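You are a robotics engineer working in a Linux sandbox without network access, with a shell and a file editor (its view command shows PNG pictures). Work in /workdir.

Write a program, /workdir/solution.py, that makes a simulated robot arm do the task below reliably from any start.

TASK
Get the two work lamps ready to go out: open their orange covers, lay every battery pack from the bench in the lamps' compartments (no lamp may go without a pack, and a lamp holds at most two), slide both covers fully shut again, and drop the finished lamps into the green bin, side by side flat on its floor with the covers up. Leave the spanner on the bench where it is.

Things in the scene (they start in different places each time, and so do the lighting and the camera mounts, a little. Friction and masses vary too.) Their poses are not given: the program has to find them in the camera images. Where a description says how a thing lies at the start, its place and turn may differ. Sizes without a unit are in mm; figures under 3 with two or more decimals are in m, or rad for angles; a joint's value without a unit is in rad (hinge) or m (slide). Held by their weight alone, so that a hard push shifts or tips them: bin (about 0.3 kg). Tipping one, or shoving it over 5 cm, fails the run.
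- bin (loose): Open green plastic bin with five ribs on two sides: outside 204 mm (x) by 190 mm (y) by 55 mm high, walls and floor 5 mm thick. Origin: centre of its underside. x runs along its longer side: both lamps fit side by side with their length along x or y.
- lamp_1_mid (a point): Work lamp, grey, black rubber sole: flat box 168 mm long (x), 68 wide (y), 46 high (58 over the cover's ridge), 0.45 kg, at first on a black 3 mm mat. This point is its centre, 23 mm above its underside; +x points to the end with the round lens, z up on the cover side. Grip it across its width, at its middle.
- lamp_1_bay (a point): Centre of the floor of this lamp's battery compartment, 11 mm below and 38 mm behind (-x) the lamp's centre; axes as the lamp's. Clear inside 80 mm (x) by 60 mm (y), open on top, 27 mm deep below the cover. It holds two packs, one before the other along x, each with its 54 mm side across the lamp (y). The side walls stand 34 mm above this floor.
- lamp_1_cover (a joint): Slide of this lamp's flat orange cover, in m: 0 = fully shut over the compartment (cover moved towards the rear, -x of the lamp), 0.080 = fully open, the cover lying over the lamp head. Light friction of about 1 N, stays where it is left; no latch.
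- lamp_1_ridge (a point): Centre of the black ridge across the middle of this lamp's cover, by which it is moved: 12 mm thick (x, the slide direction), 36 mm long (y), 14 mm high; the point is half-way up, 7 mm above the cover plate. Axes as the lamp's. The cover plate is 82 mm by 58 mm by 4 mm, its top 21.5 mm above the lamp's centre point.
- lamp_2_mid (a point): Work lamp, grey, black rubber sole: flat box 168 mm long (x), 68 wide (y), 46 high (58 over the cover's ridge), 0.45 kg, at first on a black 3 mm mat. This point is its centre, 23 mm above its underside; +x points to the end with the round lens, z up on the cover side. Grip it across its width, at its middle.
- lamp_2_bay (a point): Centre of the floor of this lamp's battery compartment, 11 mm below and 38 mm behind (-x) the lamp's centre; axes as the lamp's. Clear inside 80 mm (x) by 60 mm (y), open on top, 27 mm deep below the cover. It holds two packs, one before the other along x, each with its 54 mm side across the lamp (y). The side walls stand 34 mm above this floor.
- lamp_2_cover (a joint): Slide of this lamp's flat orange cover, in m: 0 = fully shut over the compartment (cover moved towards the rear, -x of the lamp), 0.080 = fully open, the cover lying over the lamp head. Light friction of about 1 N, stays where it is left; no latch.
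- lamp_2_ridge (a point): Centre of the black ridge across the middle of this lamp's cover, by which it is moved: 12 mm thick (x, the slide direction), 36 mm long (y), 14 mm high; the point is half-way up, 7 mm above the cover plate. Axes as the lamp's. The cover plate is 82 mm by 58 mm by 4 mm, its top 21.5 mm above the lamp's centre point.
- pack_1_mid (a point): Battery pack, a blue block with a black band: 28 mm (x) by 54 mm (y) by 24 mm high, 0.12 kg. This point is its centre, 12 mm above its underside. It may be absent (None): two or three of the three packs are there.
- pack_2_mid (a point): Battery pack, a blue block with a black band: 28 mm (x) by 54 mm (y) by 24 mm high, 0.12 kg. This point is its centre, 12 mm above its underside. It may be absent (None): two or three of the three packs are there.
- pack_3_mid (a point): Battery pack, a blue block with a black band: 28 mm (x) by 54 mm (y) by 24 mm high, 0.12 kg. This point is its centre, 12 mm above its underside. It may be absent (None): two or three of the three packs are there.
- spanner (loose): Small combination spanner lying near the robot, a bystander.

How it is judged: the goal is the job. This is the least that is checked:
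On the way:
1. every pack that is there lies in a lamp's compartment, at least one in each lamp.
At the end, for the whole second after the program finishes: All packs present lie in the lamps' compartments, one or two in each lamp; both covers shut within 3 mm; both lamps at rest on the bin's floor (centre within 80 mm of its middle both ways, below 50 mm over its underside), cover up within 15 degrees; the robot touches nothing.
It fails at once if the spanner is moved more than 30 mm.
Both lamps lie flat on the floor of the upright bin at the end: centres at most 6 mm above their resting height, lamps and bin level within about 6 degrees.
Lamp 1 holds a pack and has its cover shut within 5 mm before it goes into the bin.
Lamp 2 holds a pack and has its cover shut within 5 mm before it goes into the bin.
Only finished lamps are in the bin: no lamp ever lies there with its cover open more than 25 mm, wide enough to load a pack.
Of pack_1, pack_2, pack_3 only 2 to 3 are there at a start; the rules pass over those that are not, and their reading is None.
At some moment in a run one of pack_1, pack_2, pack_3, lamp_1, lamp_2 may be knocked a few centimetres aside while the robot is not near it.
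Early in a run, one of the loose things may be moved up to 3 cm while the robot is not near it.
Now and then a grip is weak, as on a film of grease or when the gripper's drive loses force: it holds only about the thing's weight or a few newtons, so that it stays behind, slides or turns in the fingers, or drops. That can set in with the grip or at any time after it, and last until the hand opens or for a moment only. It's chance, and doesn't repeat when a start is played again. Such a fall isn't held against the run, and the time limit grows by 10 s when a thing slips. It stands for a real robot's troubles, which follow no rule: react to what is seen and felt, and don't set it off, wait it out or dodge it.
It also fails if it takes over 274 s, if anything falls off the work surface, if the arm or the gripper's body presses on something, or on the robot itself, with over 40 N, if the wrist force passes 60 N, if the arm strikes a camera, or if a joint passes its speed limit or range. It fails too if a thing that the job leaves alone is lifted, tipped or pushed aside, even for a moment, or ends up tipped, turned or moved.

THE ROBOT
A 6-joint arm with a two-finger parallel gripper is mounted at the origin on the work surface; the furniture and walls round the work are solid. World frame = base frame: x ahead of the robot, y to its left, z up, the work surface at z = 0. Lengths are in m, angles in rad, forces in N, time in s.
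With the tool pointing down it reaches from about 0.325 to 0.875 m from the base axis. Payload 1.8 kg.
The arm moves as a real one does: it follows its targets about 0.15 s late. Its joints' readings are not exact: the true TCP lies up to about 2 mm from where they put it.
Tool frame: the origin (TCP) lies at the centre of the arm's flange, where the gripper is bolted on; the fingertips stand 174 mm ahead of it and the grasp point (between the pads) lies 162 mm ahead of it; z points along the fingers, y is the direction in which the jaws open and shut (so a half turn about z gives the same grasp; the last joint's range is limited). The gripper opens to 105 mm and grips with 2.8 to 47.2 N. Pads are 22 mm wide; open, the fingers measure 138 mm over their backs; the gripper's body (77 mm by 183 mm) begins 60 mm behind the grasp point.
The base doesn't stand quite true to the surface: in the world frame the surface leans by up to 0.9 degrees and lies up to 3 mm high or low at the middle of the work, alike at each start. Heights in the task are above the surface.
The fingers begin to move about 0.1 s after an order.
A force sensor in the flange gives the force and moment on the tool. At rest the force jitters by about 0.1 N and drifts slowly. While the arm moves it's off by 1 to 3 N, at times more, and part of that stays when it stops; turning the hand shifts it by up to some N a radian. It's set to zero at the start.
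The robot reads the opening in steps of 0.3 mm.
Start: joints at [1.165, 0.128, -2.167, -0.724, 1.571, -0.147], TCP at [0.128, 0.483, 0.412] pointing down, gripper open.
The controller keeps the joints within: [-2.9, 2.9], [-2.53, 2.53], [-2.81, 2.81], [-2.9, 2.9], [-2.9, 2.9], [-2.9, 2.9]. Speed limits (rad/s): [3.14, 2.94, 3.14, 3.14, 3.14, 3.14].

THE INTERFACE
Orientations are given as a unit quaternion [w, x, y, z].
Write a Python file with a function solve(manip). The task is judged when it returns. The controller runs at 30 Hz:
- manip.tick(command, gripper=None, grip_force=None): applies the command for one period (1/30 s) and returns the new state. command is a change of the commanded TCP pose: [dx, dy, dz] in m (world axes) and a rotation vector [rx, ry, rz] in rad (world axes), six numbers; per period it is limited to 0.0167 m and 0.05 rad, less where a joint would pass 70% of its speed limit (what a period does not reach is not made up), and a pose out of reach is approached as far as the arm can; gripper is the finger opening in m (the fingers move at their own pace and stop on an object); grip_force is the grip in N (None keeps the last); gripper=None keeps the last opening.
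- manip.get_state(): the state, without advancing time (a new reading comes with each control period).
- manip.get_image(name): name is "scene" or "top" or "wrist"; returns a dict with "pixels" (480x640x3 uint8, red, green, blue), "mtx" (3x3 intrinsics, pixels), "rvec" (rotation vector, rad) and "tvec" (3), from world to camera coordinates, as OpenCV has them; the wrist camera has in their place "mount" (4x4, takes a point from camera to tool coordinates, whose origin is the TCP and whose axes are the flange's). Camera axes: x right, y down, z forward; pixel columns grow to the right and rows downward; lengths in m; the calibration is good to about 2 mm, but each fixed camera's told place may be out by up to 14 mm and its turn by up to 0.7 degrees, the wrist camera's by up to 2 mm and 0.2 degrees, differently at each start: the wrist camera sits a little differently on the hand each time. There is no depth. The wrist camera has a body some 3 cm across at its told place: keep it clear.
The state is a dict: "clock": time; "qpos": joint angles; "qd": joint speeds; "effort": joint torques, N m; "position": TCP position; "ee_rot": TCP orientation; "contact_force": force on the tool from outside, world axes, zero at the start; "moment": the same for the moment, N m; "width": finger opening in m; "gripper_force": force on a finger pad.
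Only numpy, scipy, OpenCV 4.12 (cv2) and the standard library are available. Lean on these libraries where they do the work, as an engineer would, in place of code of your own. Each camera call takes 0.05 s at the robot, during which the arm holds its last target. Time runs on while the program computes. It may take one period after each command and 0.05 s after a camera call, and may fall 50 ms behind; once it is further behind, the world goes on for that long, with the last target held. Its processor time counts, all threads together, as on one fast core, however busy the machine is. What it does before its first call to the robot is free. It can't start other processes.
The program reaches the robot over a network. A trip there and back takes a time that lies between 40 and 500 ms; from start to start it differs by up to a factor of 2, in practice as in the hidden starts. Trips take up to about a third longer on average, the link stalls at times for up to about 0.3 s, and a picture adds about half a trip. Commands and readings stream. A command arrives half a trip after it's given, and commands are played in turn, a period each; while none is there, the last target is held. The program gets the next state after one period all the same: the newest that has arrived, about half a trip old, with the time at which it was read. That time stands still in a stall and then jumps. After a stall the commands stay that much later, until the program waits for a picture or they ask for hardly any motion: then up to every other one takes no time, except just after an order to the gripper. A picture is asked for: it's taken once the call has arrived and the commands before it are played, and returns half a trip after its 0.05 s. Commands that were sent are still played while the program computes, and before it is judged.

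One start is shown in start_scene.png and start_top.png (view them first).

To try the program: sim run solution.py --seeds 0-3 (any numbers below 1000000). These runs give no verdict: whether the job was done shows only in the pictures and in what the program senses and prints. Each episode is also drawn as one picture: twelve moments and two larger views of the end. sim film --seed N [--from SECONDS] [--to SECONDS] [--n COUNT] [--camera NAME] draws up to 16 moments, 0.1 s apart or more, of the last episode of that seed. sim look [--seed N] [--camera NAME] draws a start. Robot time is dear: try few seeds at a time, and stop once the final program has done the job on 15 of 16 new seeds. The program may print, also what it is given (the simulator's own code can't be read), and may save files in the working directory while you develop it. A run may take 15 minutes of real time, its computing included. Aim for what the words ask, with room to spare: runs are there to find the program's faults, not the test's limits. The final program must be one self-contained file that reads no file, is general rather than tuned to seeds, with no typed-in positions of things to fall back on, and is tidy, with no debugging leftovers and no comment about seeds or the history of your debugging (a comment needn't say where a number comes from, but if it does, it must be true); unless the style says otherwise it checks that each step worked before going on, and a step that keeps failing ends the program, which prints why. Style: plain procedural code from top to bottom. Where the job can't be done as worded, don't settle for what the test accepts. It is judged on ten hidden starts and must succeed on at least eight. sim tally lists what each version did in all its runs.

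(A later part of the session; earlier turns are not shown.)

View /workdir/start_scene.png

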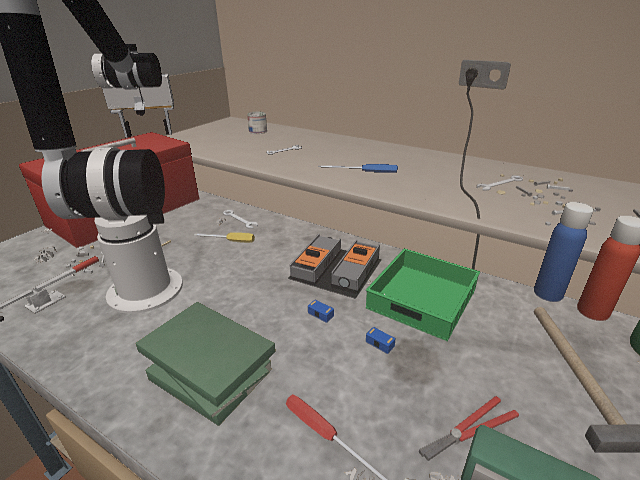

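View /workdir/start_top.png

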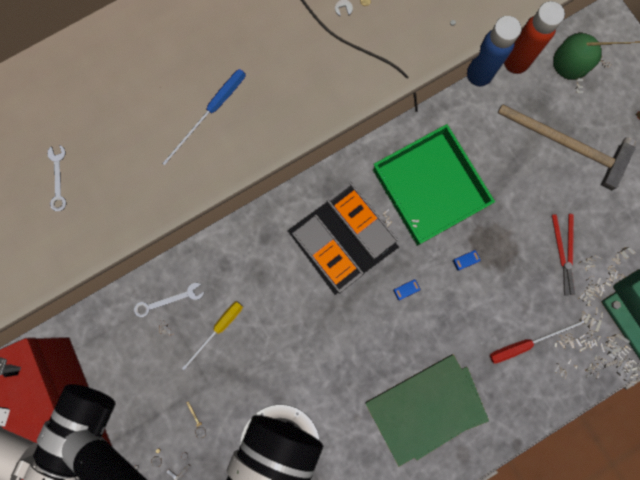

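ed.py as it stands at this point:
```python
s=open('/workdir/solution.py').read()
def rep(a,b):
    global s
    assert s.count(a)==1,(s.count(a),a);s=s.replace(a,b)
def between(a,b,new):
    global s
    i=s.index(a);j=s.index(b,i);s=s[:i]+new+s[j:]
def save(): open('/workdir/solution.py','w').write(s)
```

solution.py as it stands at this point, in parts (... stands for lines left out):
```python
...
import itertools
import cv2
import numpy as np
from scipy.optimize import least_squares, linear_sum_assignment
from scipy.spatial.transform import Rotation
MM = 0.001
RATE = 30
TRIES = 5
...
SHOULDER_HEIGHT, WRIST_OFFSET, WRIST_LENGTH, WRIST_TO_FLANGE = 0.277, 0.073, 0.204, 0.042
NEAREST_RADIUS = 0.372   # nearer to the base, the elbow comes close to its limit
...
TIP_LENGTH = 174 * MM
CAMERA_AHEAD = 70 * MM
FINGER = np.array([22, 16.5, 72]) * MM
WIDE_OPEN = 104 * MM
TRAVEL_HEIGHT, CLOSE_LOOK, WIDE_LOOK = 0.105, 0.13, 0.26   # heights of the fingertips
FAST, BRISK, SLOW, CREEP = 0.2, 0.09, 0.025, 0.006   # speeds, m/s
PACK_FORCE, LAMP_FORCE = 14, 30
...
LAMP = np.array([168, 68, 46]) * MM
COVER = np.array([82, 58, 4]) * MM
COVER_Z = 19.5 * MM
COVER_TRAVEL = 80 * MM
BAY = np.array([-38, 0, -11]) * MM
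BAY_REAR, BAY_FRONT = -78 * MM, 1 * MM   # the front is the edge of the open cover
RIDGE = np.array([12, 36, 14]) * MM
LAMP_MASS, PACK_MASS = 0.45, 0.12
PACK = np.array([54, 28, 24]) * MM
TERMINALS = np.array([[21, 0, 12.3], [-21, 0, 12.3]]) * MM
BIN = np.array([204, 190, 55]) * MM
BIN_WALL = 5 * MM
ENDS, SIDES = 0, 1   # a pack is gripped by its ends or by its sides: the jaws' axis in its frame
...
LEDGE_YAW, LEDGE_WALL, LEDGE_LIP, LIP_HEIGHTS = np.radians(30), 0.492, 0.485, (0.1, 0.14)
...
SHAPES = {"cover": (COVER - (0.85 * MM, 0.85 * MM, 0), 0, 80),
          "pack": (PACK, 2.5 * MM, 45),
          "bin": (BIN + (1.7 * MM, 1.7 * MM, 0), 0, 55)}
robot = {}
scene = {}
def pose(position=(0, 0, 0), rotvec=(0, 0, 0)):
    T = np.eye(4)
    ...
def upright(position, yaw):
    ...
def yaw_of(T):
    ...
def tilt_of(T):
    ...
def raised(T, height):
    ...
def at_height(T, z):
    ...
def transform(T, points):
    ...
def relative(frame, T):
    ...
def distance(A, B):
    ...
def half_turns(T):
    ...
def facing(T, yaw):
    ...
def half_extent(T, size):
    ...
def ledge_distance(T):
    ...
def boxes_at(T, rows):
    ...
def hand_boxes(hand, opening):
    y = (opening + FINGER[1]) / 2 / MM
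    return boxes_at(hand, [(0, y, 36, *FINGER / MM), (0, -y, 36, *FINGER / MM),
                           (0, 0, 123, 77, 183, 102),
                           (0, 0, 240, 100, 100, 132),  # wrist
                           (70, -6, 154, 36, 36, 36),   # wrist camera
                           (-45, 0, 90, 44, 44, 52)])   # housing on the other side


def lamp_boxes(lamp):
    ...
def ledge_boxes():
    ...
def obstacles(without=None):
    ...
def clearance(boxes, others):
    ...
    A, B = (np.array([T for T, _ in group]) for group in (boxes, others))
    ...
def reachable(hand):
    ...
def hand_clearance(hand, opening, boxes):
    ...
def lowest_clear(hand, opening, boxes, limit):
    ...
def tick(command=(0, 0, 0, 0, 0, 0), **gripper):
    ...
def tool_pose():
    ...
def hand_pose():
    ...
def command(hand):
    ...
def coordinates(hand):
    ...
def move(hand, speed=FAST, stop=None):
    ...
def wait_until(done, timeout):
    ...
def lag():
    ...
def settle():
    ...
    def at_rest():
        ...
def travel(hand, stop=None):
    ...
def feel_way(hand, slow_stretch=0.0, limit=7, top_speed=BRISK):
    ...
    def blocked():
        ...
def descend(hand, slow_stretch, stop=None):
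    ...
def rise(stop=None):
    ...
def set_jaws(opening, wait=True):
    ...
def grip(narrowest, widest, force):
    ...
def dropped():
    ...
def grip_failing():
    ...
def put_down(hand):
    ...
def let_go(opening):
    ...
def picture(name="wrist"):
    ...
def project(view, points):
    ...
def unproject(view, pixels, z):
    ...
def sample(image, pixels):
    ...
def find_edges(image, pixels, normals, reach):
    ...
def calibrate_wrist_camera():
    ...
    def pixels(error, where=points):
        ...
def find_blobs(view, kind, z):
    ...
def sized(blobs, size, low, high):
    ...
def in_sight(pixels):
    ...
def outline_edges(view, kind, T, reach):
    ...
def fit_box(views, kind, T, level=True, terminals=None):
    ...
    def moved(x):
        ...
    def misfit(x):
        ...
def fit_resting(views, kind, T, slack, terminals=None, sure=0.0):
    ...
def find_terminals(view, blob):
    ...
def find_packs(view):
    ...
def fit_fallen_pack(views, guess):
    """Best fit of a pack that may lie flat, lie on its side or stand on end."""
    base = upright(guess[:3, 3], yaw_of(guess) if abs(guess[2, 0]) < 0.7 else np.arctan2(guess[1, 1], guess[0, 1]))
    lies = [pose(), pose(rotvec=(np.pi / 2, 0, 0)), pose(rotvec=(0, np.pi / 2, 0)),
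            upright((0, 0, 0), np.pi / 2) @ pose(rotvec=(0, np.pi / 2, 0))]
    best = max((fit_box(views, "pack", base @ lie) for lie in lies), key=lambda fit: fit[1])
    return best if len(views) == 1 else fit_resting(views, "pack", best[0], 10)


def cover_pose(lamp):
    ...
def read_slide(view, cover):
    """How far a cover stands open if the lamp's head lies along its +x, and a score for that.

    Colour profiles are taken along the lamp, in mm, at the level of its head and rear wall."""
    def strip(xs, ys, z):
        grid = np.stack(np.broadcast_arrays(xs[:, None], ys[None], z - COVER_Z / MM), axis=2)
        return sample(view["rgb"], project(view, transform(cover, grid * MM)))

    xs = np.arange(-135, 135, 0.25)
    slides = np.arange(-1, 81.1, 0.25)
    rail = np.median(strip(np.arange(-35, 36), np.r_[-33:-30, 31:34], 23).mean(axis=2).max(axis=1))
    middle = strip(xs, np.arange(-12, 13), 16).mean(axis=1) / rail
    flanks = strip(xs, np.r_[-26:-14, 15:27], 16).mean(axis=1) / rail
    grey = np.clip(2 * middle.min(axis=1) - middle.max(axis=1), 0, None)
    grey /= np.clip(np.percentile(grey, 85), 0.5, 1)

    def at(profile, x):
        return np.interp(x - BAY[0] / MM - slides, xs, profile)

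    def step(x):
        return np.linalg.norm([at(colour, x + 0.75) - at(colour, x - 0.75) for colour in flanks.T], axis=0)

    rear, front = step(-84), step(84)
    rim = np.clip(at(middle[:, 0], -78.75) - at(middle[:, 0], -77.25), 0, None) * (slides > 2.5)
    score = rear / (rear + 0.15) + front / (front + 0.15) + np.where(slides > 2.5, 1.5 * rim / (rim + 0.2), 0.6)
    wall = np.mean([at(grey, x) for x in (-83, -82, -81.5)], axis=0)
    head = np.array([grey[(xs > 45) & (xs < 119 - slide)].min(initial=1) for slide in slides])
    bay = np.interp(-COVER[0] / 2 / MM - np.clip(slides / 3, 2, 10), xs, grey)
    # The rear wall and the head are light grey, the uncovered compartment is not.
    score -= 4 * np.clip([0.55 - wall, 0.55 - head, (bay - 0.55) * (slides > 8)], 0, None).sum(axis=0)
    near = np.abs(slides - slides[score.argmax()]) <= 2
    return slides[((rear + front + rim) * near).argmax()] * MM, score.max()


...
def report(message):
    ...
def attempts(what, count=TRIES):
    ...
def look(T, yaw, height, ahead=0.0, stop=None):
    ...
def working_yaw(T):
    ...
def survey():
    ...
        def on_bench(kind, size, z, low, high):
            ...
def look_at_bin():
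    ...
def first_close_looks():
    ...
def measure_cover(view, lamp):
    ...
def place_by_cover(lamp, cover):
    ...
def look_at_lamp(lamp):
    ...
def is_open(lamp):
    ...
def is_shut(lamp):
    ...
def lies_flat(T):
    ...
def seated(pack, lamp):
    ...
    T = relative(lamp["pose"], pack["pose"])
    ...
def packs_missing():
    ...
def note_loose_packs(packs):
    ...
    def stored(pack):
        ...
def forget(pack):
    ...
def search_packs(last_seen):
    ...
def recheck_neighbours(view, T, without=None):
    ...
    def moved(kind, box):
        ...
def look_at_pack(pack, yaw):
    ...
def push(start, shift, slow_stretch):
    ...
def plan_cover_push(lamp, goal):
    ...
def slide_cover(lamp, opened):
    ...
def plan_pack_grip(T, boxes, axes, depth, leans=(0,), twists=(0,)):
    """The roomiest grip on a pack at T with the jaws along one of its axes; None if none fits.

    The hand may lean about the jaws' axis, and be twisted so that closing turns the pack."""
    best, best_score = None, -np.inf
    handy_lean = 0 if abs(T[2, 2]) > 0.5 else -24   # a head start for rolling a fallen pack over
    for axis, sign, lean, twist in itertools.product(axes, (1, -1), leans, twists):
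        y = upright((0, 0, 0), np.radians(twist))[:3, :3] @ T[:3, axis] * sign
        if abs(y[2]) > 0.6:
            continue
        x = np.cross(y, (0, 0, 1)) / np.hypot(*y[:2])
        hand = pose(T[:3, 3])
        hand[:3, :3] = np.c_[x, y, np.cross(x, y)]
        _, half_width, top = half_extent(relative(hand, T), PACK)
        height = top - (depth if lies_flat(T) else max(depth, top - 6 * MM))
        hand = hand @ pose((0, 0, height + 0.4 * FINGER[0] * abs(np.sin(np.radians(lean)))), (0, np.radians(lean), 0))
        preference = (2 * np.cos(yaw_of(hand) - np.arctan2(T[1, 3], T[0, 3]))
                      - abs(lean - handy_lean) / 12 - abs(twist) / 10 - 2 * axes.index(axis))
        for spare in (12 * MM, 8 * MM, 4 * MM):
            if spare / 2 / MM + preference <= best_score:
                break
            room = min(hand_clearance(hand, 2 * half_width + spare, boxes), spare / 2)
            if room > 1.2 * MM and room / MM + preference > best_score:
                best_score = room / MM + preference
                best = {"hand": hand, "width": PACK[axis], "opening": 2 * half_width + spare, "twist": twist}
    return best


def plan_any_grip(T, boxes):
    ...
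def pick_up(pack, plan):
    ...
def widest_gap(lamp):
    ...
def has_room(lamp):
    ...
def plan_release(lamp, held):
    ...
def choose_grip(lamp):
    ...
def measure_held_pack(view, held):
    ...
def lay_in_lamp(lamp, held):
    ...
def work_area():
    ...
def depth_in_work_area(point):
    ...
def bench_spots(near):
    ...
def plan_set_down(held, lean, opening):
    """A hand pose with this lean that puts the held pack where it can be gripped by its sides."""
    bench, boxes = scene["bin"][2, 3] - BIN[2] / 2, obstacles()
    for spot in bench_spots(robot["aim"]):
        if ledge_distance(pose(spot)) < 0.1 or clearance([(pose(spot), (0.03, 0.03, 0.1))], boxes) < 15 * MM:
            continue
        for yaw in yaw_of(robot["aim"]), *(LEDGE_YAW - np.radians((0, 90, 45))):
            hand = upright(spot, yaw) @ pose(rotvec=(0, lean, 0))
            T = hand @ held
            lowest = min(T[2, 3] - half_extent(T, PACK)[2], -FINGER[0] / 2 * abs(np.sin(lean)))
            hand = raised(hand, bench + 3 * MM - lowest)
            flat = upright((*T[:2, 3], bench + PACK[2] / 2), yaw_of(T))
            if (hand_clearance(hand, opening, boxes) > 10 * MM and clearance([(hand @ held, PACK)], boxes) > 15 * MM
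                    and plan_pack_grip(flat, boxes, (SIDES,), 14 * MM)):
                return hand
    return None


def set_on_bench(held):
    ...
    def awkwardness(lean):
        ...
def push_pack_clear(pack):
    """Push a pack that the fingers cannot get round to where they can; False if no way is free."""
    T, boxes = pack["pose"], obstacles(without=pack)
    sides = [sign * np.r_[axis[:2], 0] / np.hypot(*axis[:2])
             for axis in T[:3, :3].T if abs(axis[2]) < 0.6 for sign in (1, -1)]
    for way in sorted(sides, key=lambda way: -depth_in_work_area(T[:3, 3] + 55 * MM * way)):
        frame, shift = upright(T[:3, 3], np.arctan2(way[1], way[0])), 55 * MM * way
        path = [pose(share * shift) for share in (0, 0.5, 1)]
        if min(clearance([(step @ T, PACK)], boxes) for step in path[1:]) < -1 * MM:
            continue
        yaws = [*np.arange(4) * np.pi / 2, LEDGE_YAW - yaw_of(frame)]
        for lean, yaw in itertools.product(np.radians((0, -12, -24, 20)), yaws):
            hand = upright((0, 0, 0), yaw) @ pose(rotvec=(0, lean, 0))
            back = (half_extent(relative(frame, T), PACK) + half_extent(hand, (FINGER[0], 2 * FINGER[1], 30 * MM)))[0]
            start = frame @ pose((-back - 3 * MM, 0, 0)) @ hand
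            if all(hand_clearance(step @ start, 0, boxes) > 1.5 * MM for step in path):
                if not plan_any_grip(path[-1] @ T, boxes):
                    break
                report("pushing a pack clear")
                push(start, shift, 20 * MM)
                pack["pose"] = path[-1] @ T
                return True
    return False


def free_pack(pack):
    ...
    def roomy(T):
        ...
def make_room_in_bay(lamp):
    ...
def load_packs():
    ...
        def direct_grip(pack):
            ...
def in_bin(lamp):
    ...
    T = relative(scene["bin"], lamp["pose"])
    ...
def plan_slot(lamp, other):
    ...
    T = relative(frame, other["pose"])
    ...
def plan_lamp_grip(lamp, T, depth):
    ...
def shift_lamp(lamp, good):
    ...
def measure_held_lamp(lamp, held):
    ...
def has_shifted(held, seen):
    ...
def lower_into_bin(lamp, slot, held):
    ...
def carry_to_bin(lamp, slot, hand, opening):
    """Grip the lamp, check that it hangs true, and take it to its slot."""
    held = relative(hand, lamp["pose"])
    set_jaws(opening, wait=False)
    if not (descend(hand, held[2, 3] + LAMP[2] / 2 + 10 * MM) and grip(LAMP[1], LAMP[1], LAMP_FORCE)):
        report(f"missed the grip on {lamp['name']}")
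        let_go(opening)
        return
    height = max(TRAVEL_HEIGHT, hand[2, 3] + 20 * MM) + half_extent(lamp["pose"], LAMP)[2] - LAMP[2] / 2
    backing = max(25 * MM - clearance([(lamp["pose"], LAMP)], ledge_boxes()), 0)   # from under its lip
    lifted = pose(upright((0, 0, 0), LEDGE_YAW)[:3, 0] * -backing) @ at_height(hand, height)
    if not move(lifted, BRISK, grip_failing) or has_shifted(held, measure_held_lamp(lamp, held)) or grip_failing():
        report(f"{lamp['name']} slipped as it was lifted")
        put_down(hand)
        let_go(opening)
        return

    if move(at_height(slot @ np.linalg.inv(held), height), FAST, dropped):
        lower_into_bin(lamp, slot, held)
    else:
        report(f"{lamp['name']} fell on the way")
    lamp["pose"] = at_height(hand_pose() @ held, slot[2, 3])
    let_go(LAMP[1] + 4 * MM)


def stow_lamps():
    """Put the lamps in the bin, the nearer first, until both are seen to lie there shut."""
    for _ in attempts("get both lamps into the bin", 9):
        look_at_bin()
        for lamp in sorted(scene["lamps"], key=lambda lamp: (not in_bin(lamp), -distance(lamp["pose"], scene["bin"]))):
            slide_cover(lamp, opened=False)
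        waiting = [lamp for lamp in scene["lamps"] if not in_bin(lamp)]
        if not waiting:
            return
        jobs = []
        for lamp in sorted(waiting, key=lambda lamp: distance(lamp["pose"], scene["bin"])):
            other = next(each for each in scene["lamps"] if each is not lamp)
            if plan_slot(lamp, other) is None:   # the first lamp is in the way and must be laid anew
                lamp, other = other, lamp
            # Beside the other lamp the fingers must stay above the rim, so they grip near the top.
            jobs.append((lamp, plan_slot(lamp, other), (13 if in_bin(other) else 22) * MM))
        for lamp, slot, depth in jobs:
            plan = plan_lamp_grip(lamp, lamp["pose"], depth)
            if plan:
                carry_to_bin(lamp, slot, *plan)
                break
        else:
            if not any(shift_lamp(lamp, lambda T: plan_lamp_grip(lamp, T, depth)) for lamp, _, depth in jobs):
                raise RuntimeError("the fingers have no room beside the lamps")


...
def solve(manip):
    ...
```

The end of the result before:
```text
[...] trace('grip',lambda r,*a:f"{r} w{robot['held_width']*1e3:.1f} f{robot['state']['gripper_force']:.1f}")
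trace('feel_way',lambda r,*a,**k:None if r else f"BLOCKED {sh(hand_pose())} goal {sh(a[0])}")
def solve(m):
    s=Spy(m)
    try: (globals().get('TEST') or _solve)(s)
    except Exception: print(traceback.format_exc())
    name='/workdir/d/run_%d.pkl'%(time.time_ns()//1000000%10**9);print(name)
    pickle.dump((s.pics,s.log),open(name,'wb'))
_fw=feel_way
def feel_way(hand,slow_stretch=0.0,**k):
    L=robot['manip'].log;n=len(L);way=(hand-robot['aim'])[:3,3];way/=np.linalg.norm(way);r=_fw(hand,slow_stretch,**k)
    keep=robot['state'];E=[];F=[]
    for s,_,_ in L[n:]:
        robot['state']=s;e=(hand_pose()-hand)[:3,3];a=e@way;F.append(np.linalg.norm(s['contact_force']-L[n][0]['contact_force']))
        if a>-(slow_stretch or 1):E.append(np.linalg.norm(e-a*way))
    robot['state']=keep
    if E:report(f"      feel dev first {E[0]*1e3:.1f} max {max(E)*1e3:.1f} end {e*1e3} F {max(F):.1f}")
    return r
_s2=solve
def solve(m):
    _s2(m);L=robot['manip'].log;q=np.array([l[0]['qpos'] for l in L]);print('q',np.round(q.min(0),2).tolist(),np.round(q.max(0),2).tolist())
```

```bash
cd /workdir && cp solution.py sol_prev.py && python3 - <<'E'
from ed import *
import ed
rep("""                           (0, 0, 123, 77, 183, 102),
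                           (0, 0, 240, 100, 100, 132),  # wrist
                           (70, -6, 154, 36, 36, 36),   # wrist camera
                           (-45, 0, 90, 44, 44, 52)])   # housing on the other side""",
"""                           (-5, 0, 123, 67, 183, 102),   # body
                           (0, 0, 240, 100, 100, 132),   # wrist
                           (70, -6, 154, 36, 36, 36),    # wrist camera
                           (-45, 0, 90, 44, 44, 52)])    # housing on the other side""")
rep("""    base = upright(guess[:3, 3], yaw_of(guess) if abs(guess[2, 0]) < 0.7 else np.arctan2(guess[1, 1], guess[0, 1]))
""","""    level_axis = guess[:3, 0] if abs(guess[2, 0]) < 0.7 else guess[:3, 1]
    base = upright(guess[:3, 3], np.arctan2(level_axis[1], level_axis[0]))
""")
rep("""        hand = hand @ pose((0, 0, height + 0.4 * FINGER[0] * abs(np.sin(np.radians(lean)))), (0, np.radians(lean), 0))
""","""        height += 0.4 * FINGER[0] * abs(np.sin(np.radians(lean)))
        hand = hand @ pose((0, 0, height), (0, np.radians(lean), 0))
""")
rep("""            if (hand_clearance(hand, opening, boxes) > 10 * MM and clearance([(hand @ held, PACK)], boxes) > 15 * MM
""","""            if (hand_clearance(hand, opening, boxes) > 10 * MM
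                    and clearance([(hand @ held, PACK)], boxes) > 15 * MM
""")
rep("""            back = (half_extent(relative(frame, T), PACK) + half_extent(hand, (FINGER[0], 2 * FINGER[1], 30 * MM)))[0]
""","""            fingertips = (FINGER[0], 2 * FINGER[1], 30 * MM)
            back = half_extent(relative(frame, T), PACK)[0] + half_extent(hand, fingertips)[0]
""")
rep("""    if not move(lifted, BRISK, grip_failing) or has_shifted(held, measure_held_lamp(lamp, held)) or grip_failing():
""","""    if (not move(lifted, BRISK, grip_failing)
            or has_shifted(held, measure_held_lamp(lamp, held)) or grip_failing()):
""")
rep("""        for lamp in sorted(scene["lamps"], key=lambda lamp: (not in_bin(lamp), -distance(lamp["pose"], scene["bin"]))):
""","""        for lamp in sorted(scene["lamps"], key=lambda lamp: (
                not in_bin(lamp), -distance(lamp["pose"], scene["bin"]))):
""")
rep("""    score = rear / (rear + 0.15) + front / (front + 0.15) + np.where(slides > 2.5, 1.5 * rim / (rim + 0.2), 0.6)
""","""    score = rear / (rear + 0.15) + front / (front + 0.15)
    score += np.where(slides > 2.5, 1.5 * rim / (rim + 0.2), 0.6)
""")
rep("""        if ledge_distance(pose(spot)) < 0.1 or clearance([(pose(spot), (0.03, 0.03, 0.1))], boxes) < 15 * MM:
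""","""        column = [(pose(spot), (0.03, 0.03, 0.1))]
        if ledge_distance(pose(spot)) < 0.1 or clearance(column, boxes) < 15 * MM:
""")
save()
E
awk 'length>110{print FILENAME": "FNR": "length}' solution.py; python3 -m pyflakes solution.py 2>&1 | head; python3 - <<'E'
import re
s=open('/workdir/solution.py').read()
for n in re.findall(r'^def (\w+)',s,re.M)+re.findall(r'\b[A-Z][A-Z_]{2,}\b',s):
    if len(re.findall(r'\b'+n+r'\b',s))<2: print(n)
E
sim run solution.py --seeds 200-207 > f1.txt; cat f1.txt | grep -v -E "is shut|is open"
```

```text
solution.py: 293: 111
solve
RETR_EXTERNAL
CHAIN_APPROX_NONE
FILLED
INTER_LINEAR
BORDER_REPLICATE
CC_STAT_AREA
seed 200: ran (158.21 s, 1.09 s of it while the program computed)
  peaks (forces smoothed over 0.04 s; joint_speed as a share of its limit): {'wrist_N': 9.43, 'joint_speed': 0.48}
  printed:
       0.1 s  found the bin, two lamps and 3 packs
      41.6 s  lamp 1 holds 1
      58.5 s  lamp 2 holds 1
      74.5 s  moving a pack to where it can be gripped better
      95.2 s  lamp 1 holds 2
     119.7 s  lamp 1 slipped as it was lifted
     156.9 s  done: both lamps lie in the bin, loaded and shut
seed 201: ran (137.53 s, 1.3 s of it while the program computed)
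  peaks (forces smoothed over 0.04 s; joint_speed as a share of its limit): {'wrist_N': 8.6, 'joint_speed': 0.55}
  printed:
       0.1 s  found the bin, two lamps and 3 packs
      44.9 s  lamp 1 holds 1
      61.7 s  lamp 2 holds 1
      85.0 s  lamp 1 holds 2
     136.2 s  done: both lamps lie in the bin, loaded and shut
seed 202: ran (129.12 s, 0.79 s of it while the program computed)
  peaks (forces smoothed over 0.04 s; joint_speed as a share of its limit): {'wrist_N': 7.89, 'joint_speed': 0.48}
  printed:
       0.1 s  found the bin, two lamps and 2 packs
      42.5 s  lamp 1 holds 1
      50.5 s  moving a pack to where it can be gripped better
      75.0 s  lamp 2 holds 1
     127.8 s  done: both lamps lie in the bin, loaded and shut
seed 203: ran (145.95 s, 1.06 s of it while the program computed)
  peaks (forces smoothed over 0.04 s; joint_speed as a share of its limit): {'wrist_N': 7.75, 'joint_speed': 0.48}
  printed:
       0.1 s  found the bin, two lamps and 2 packs
      44.9 s  lamp 1 holds 1
      52.0 s  moving a pack to where it can be gripped better
      60.6 s  lamp 2 has moved
      80.2 s  lamp 2 holds 1
     122.3 s  lamp 1 slipped as it was lifted
     144.6 s  done: both lamps lie in the bin, loaded and shut
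seed 204: ran (160.27 s, 1.02 s of it while the program computed)
  peaks (forces smoothed over 0.04 s; joint_speed as a share of its limit): {'wrist_N': 10.56, 'joint_speed': 0.48}
  printed:
       0.1 s  found the bin, two lamps and 3 packs
      46.8 s  lamp 1 holds 1
      63.9 s  lamp 2 holds 1
      79.7 s  moving a pack to where it can be gripped better
     104.6 s  lamp 1 holds 2
     158.9 s  done: both lamps lie in the bin, loaded and shut
seed 205: ran (130.66 s, 0.57 s of it while the program computed)
  peaks (forces smoothed over 0.04 s; joint_speed as a share of its limit): {'wrist_N': 8.88, 'joint_speed': 0.48}
  printed:
       0.1 s  found the bin, two lamps and 2 packs
      45.2 s  lamp 1 holds 1
      52.7 s  moving a pack to where it can be gripped better
      76.8 s  lamp 2 holds 1
     129.3 s  done: both lamps lie in the bin, loaded and shut
seed 206: ran (160.51 s, 1.07 s of it while the program computed)
  peaks (forces smoothed over 0.04 s; joint_speed as a share of its limit): {'wrist_N': 11.89, 'joint_speed': 0.48}
  printed:
       0.1 s  found the bin, two lamps and 3 packs
      35.6 s  the grip on the pack did not hold
      52.9 s  lamp 1 holds 1
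      69.7 s  lamp 2 holds 1
      85.3 s  moving a pack to where it can be gripped better
     105.5 s  lamp 1 holds 2
     159.2 s  done: both lamps lie in the bin, loaded and shut
seed 207: ran (141.56 s, 0.82 s of it while the program computed)
  peaks (forces smoothed over 0.04 s; joint_speed as a share of its limit): {'wrist_N': 9.84, 'joint_speed': 0.49}
  printed:
       0.2 s  found the bin, two lamps and 2 packs
      46.7 s  lamp 1 holds 1
      54.6 s  moving a pack to where it can be gripped better
      63.7 s  lamp 1 has moved
      85.2 s  lamp 2 holds 1
     140.2 s  done: both lamps lie in the bin, loaded and shut
seed 200 drawn, picture: /workdir/pics/film_38_200.png
seed 201 drawn, picture: /workdir/pics/film_38_201.png
seed 202 drawn, picture: /workdir/pics/film_38_202.png
seed 203 drawn, picture: /workdir/pics/film_38_203.png
seed 204 drawn, picture: /workdir/pics/film_38_204.png
seed 205 drawn, picture: /workdir/pics/film_38_205.png
seed 206 drawn, picture: /workdir/pics/film_38_206.png
seed 207 drawn, picture: /workdir/pics/film_38_207.png
8 run
```

View /workdir/pics/film_38_200.png

```bash
cd /workdir && python3 -c "
import cv2;print(cv2.imread('pics/film_38_200.png').shape)"; sed -n 293p solution.py
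```

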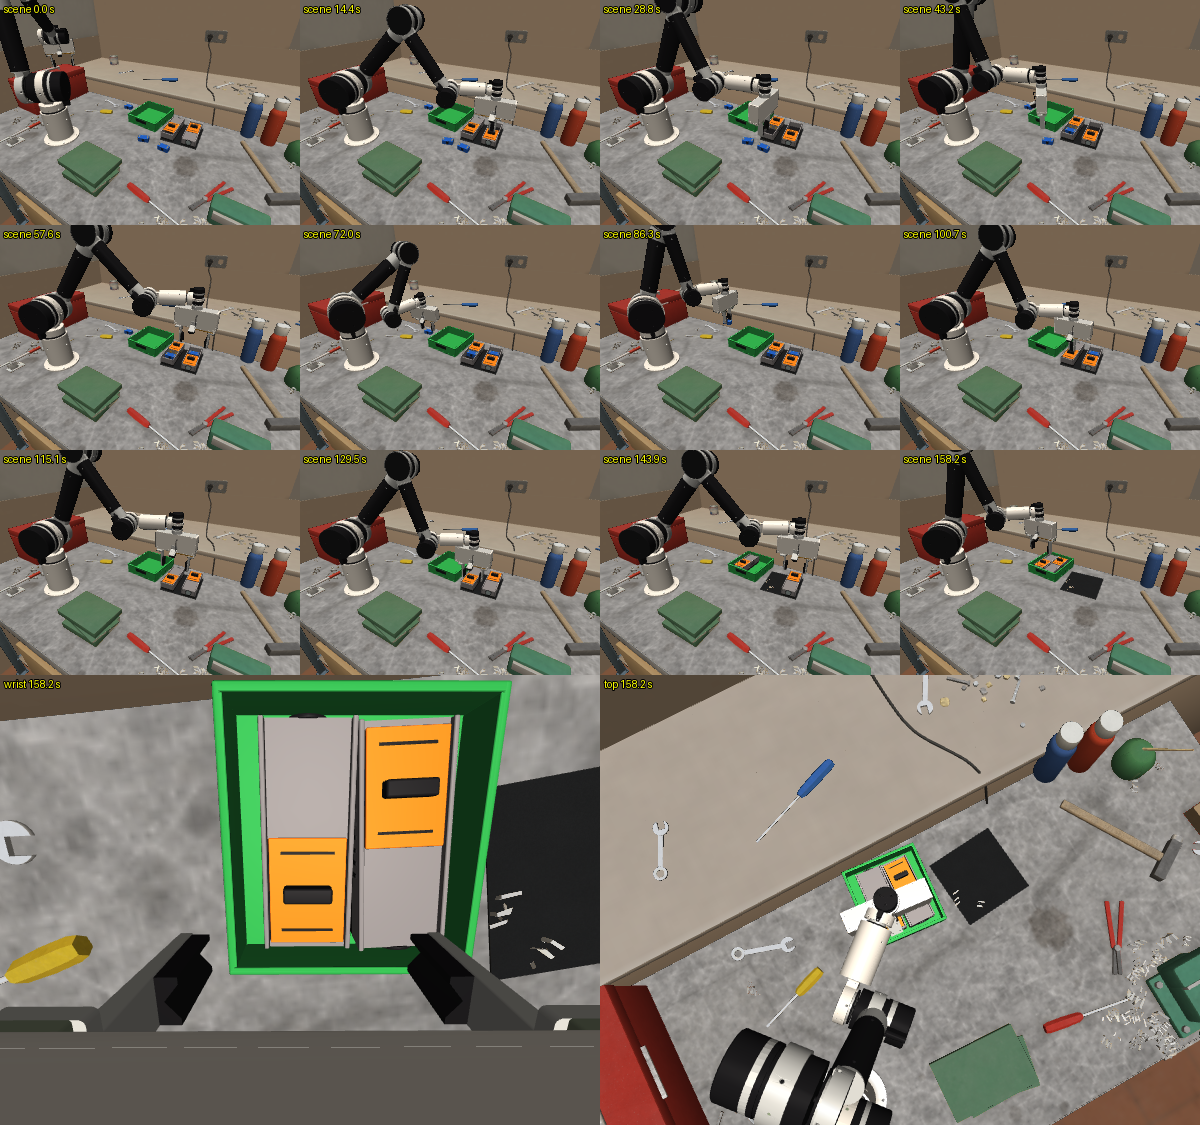

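```text
(1125, 1200, 3)
        speed = min(speed + 0.25 / RATE, top_speed, CREEP + 2.5 * left, SLOW + 3 * max(left - slow_stretch, 0))
```

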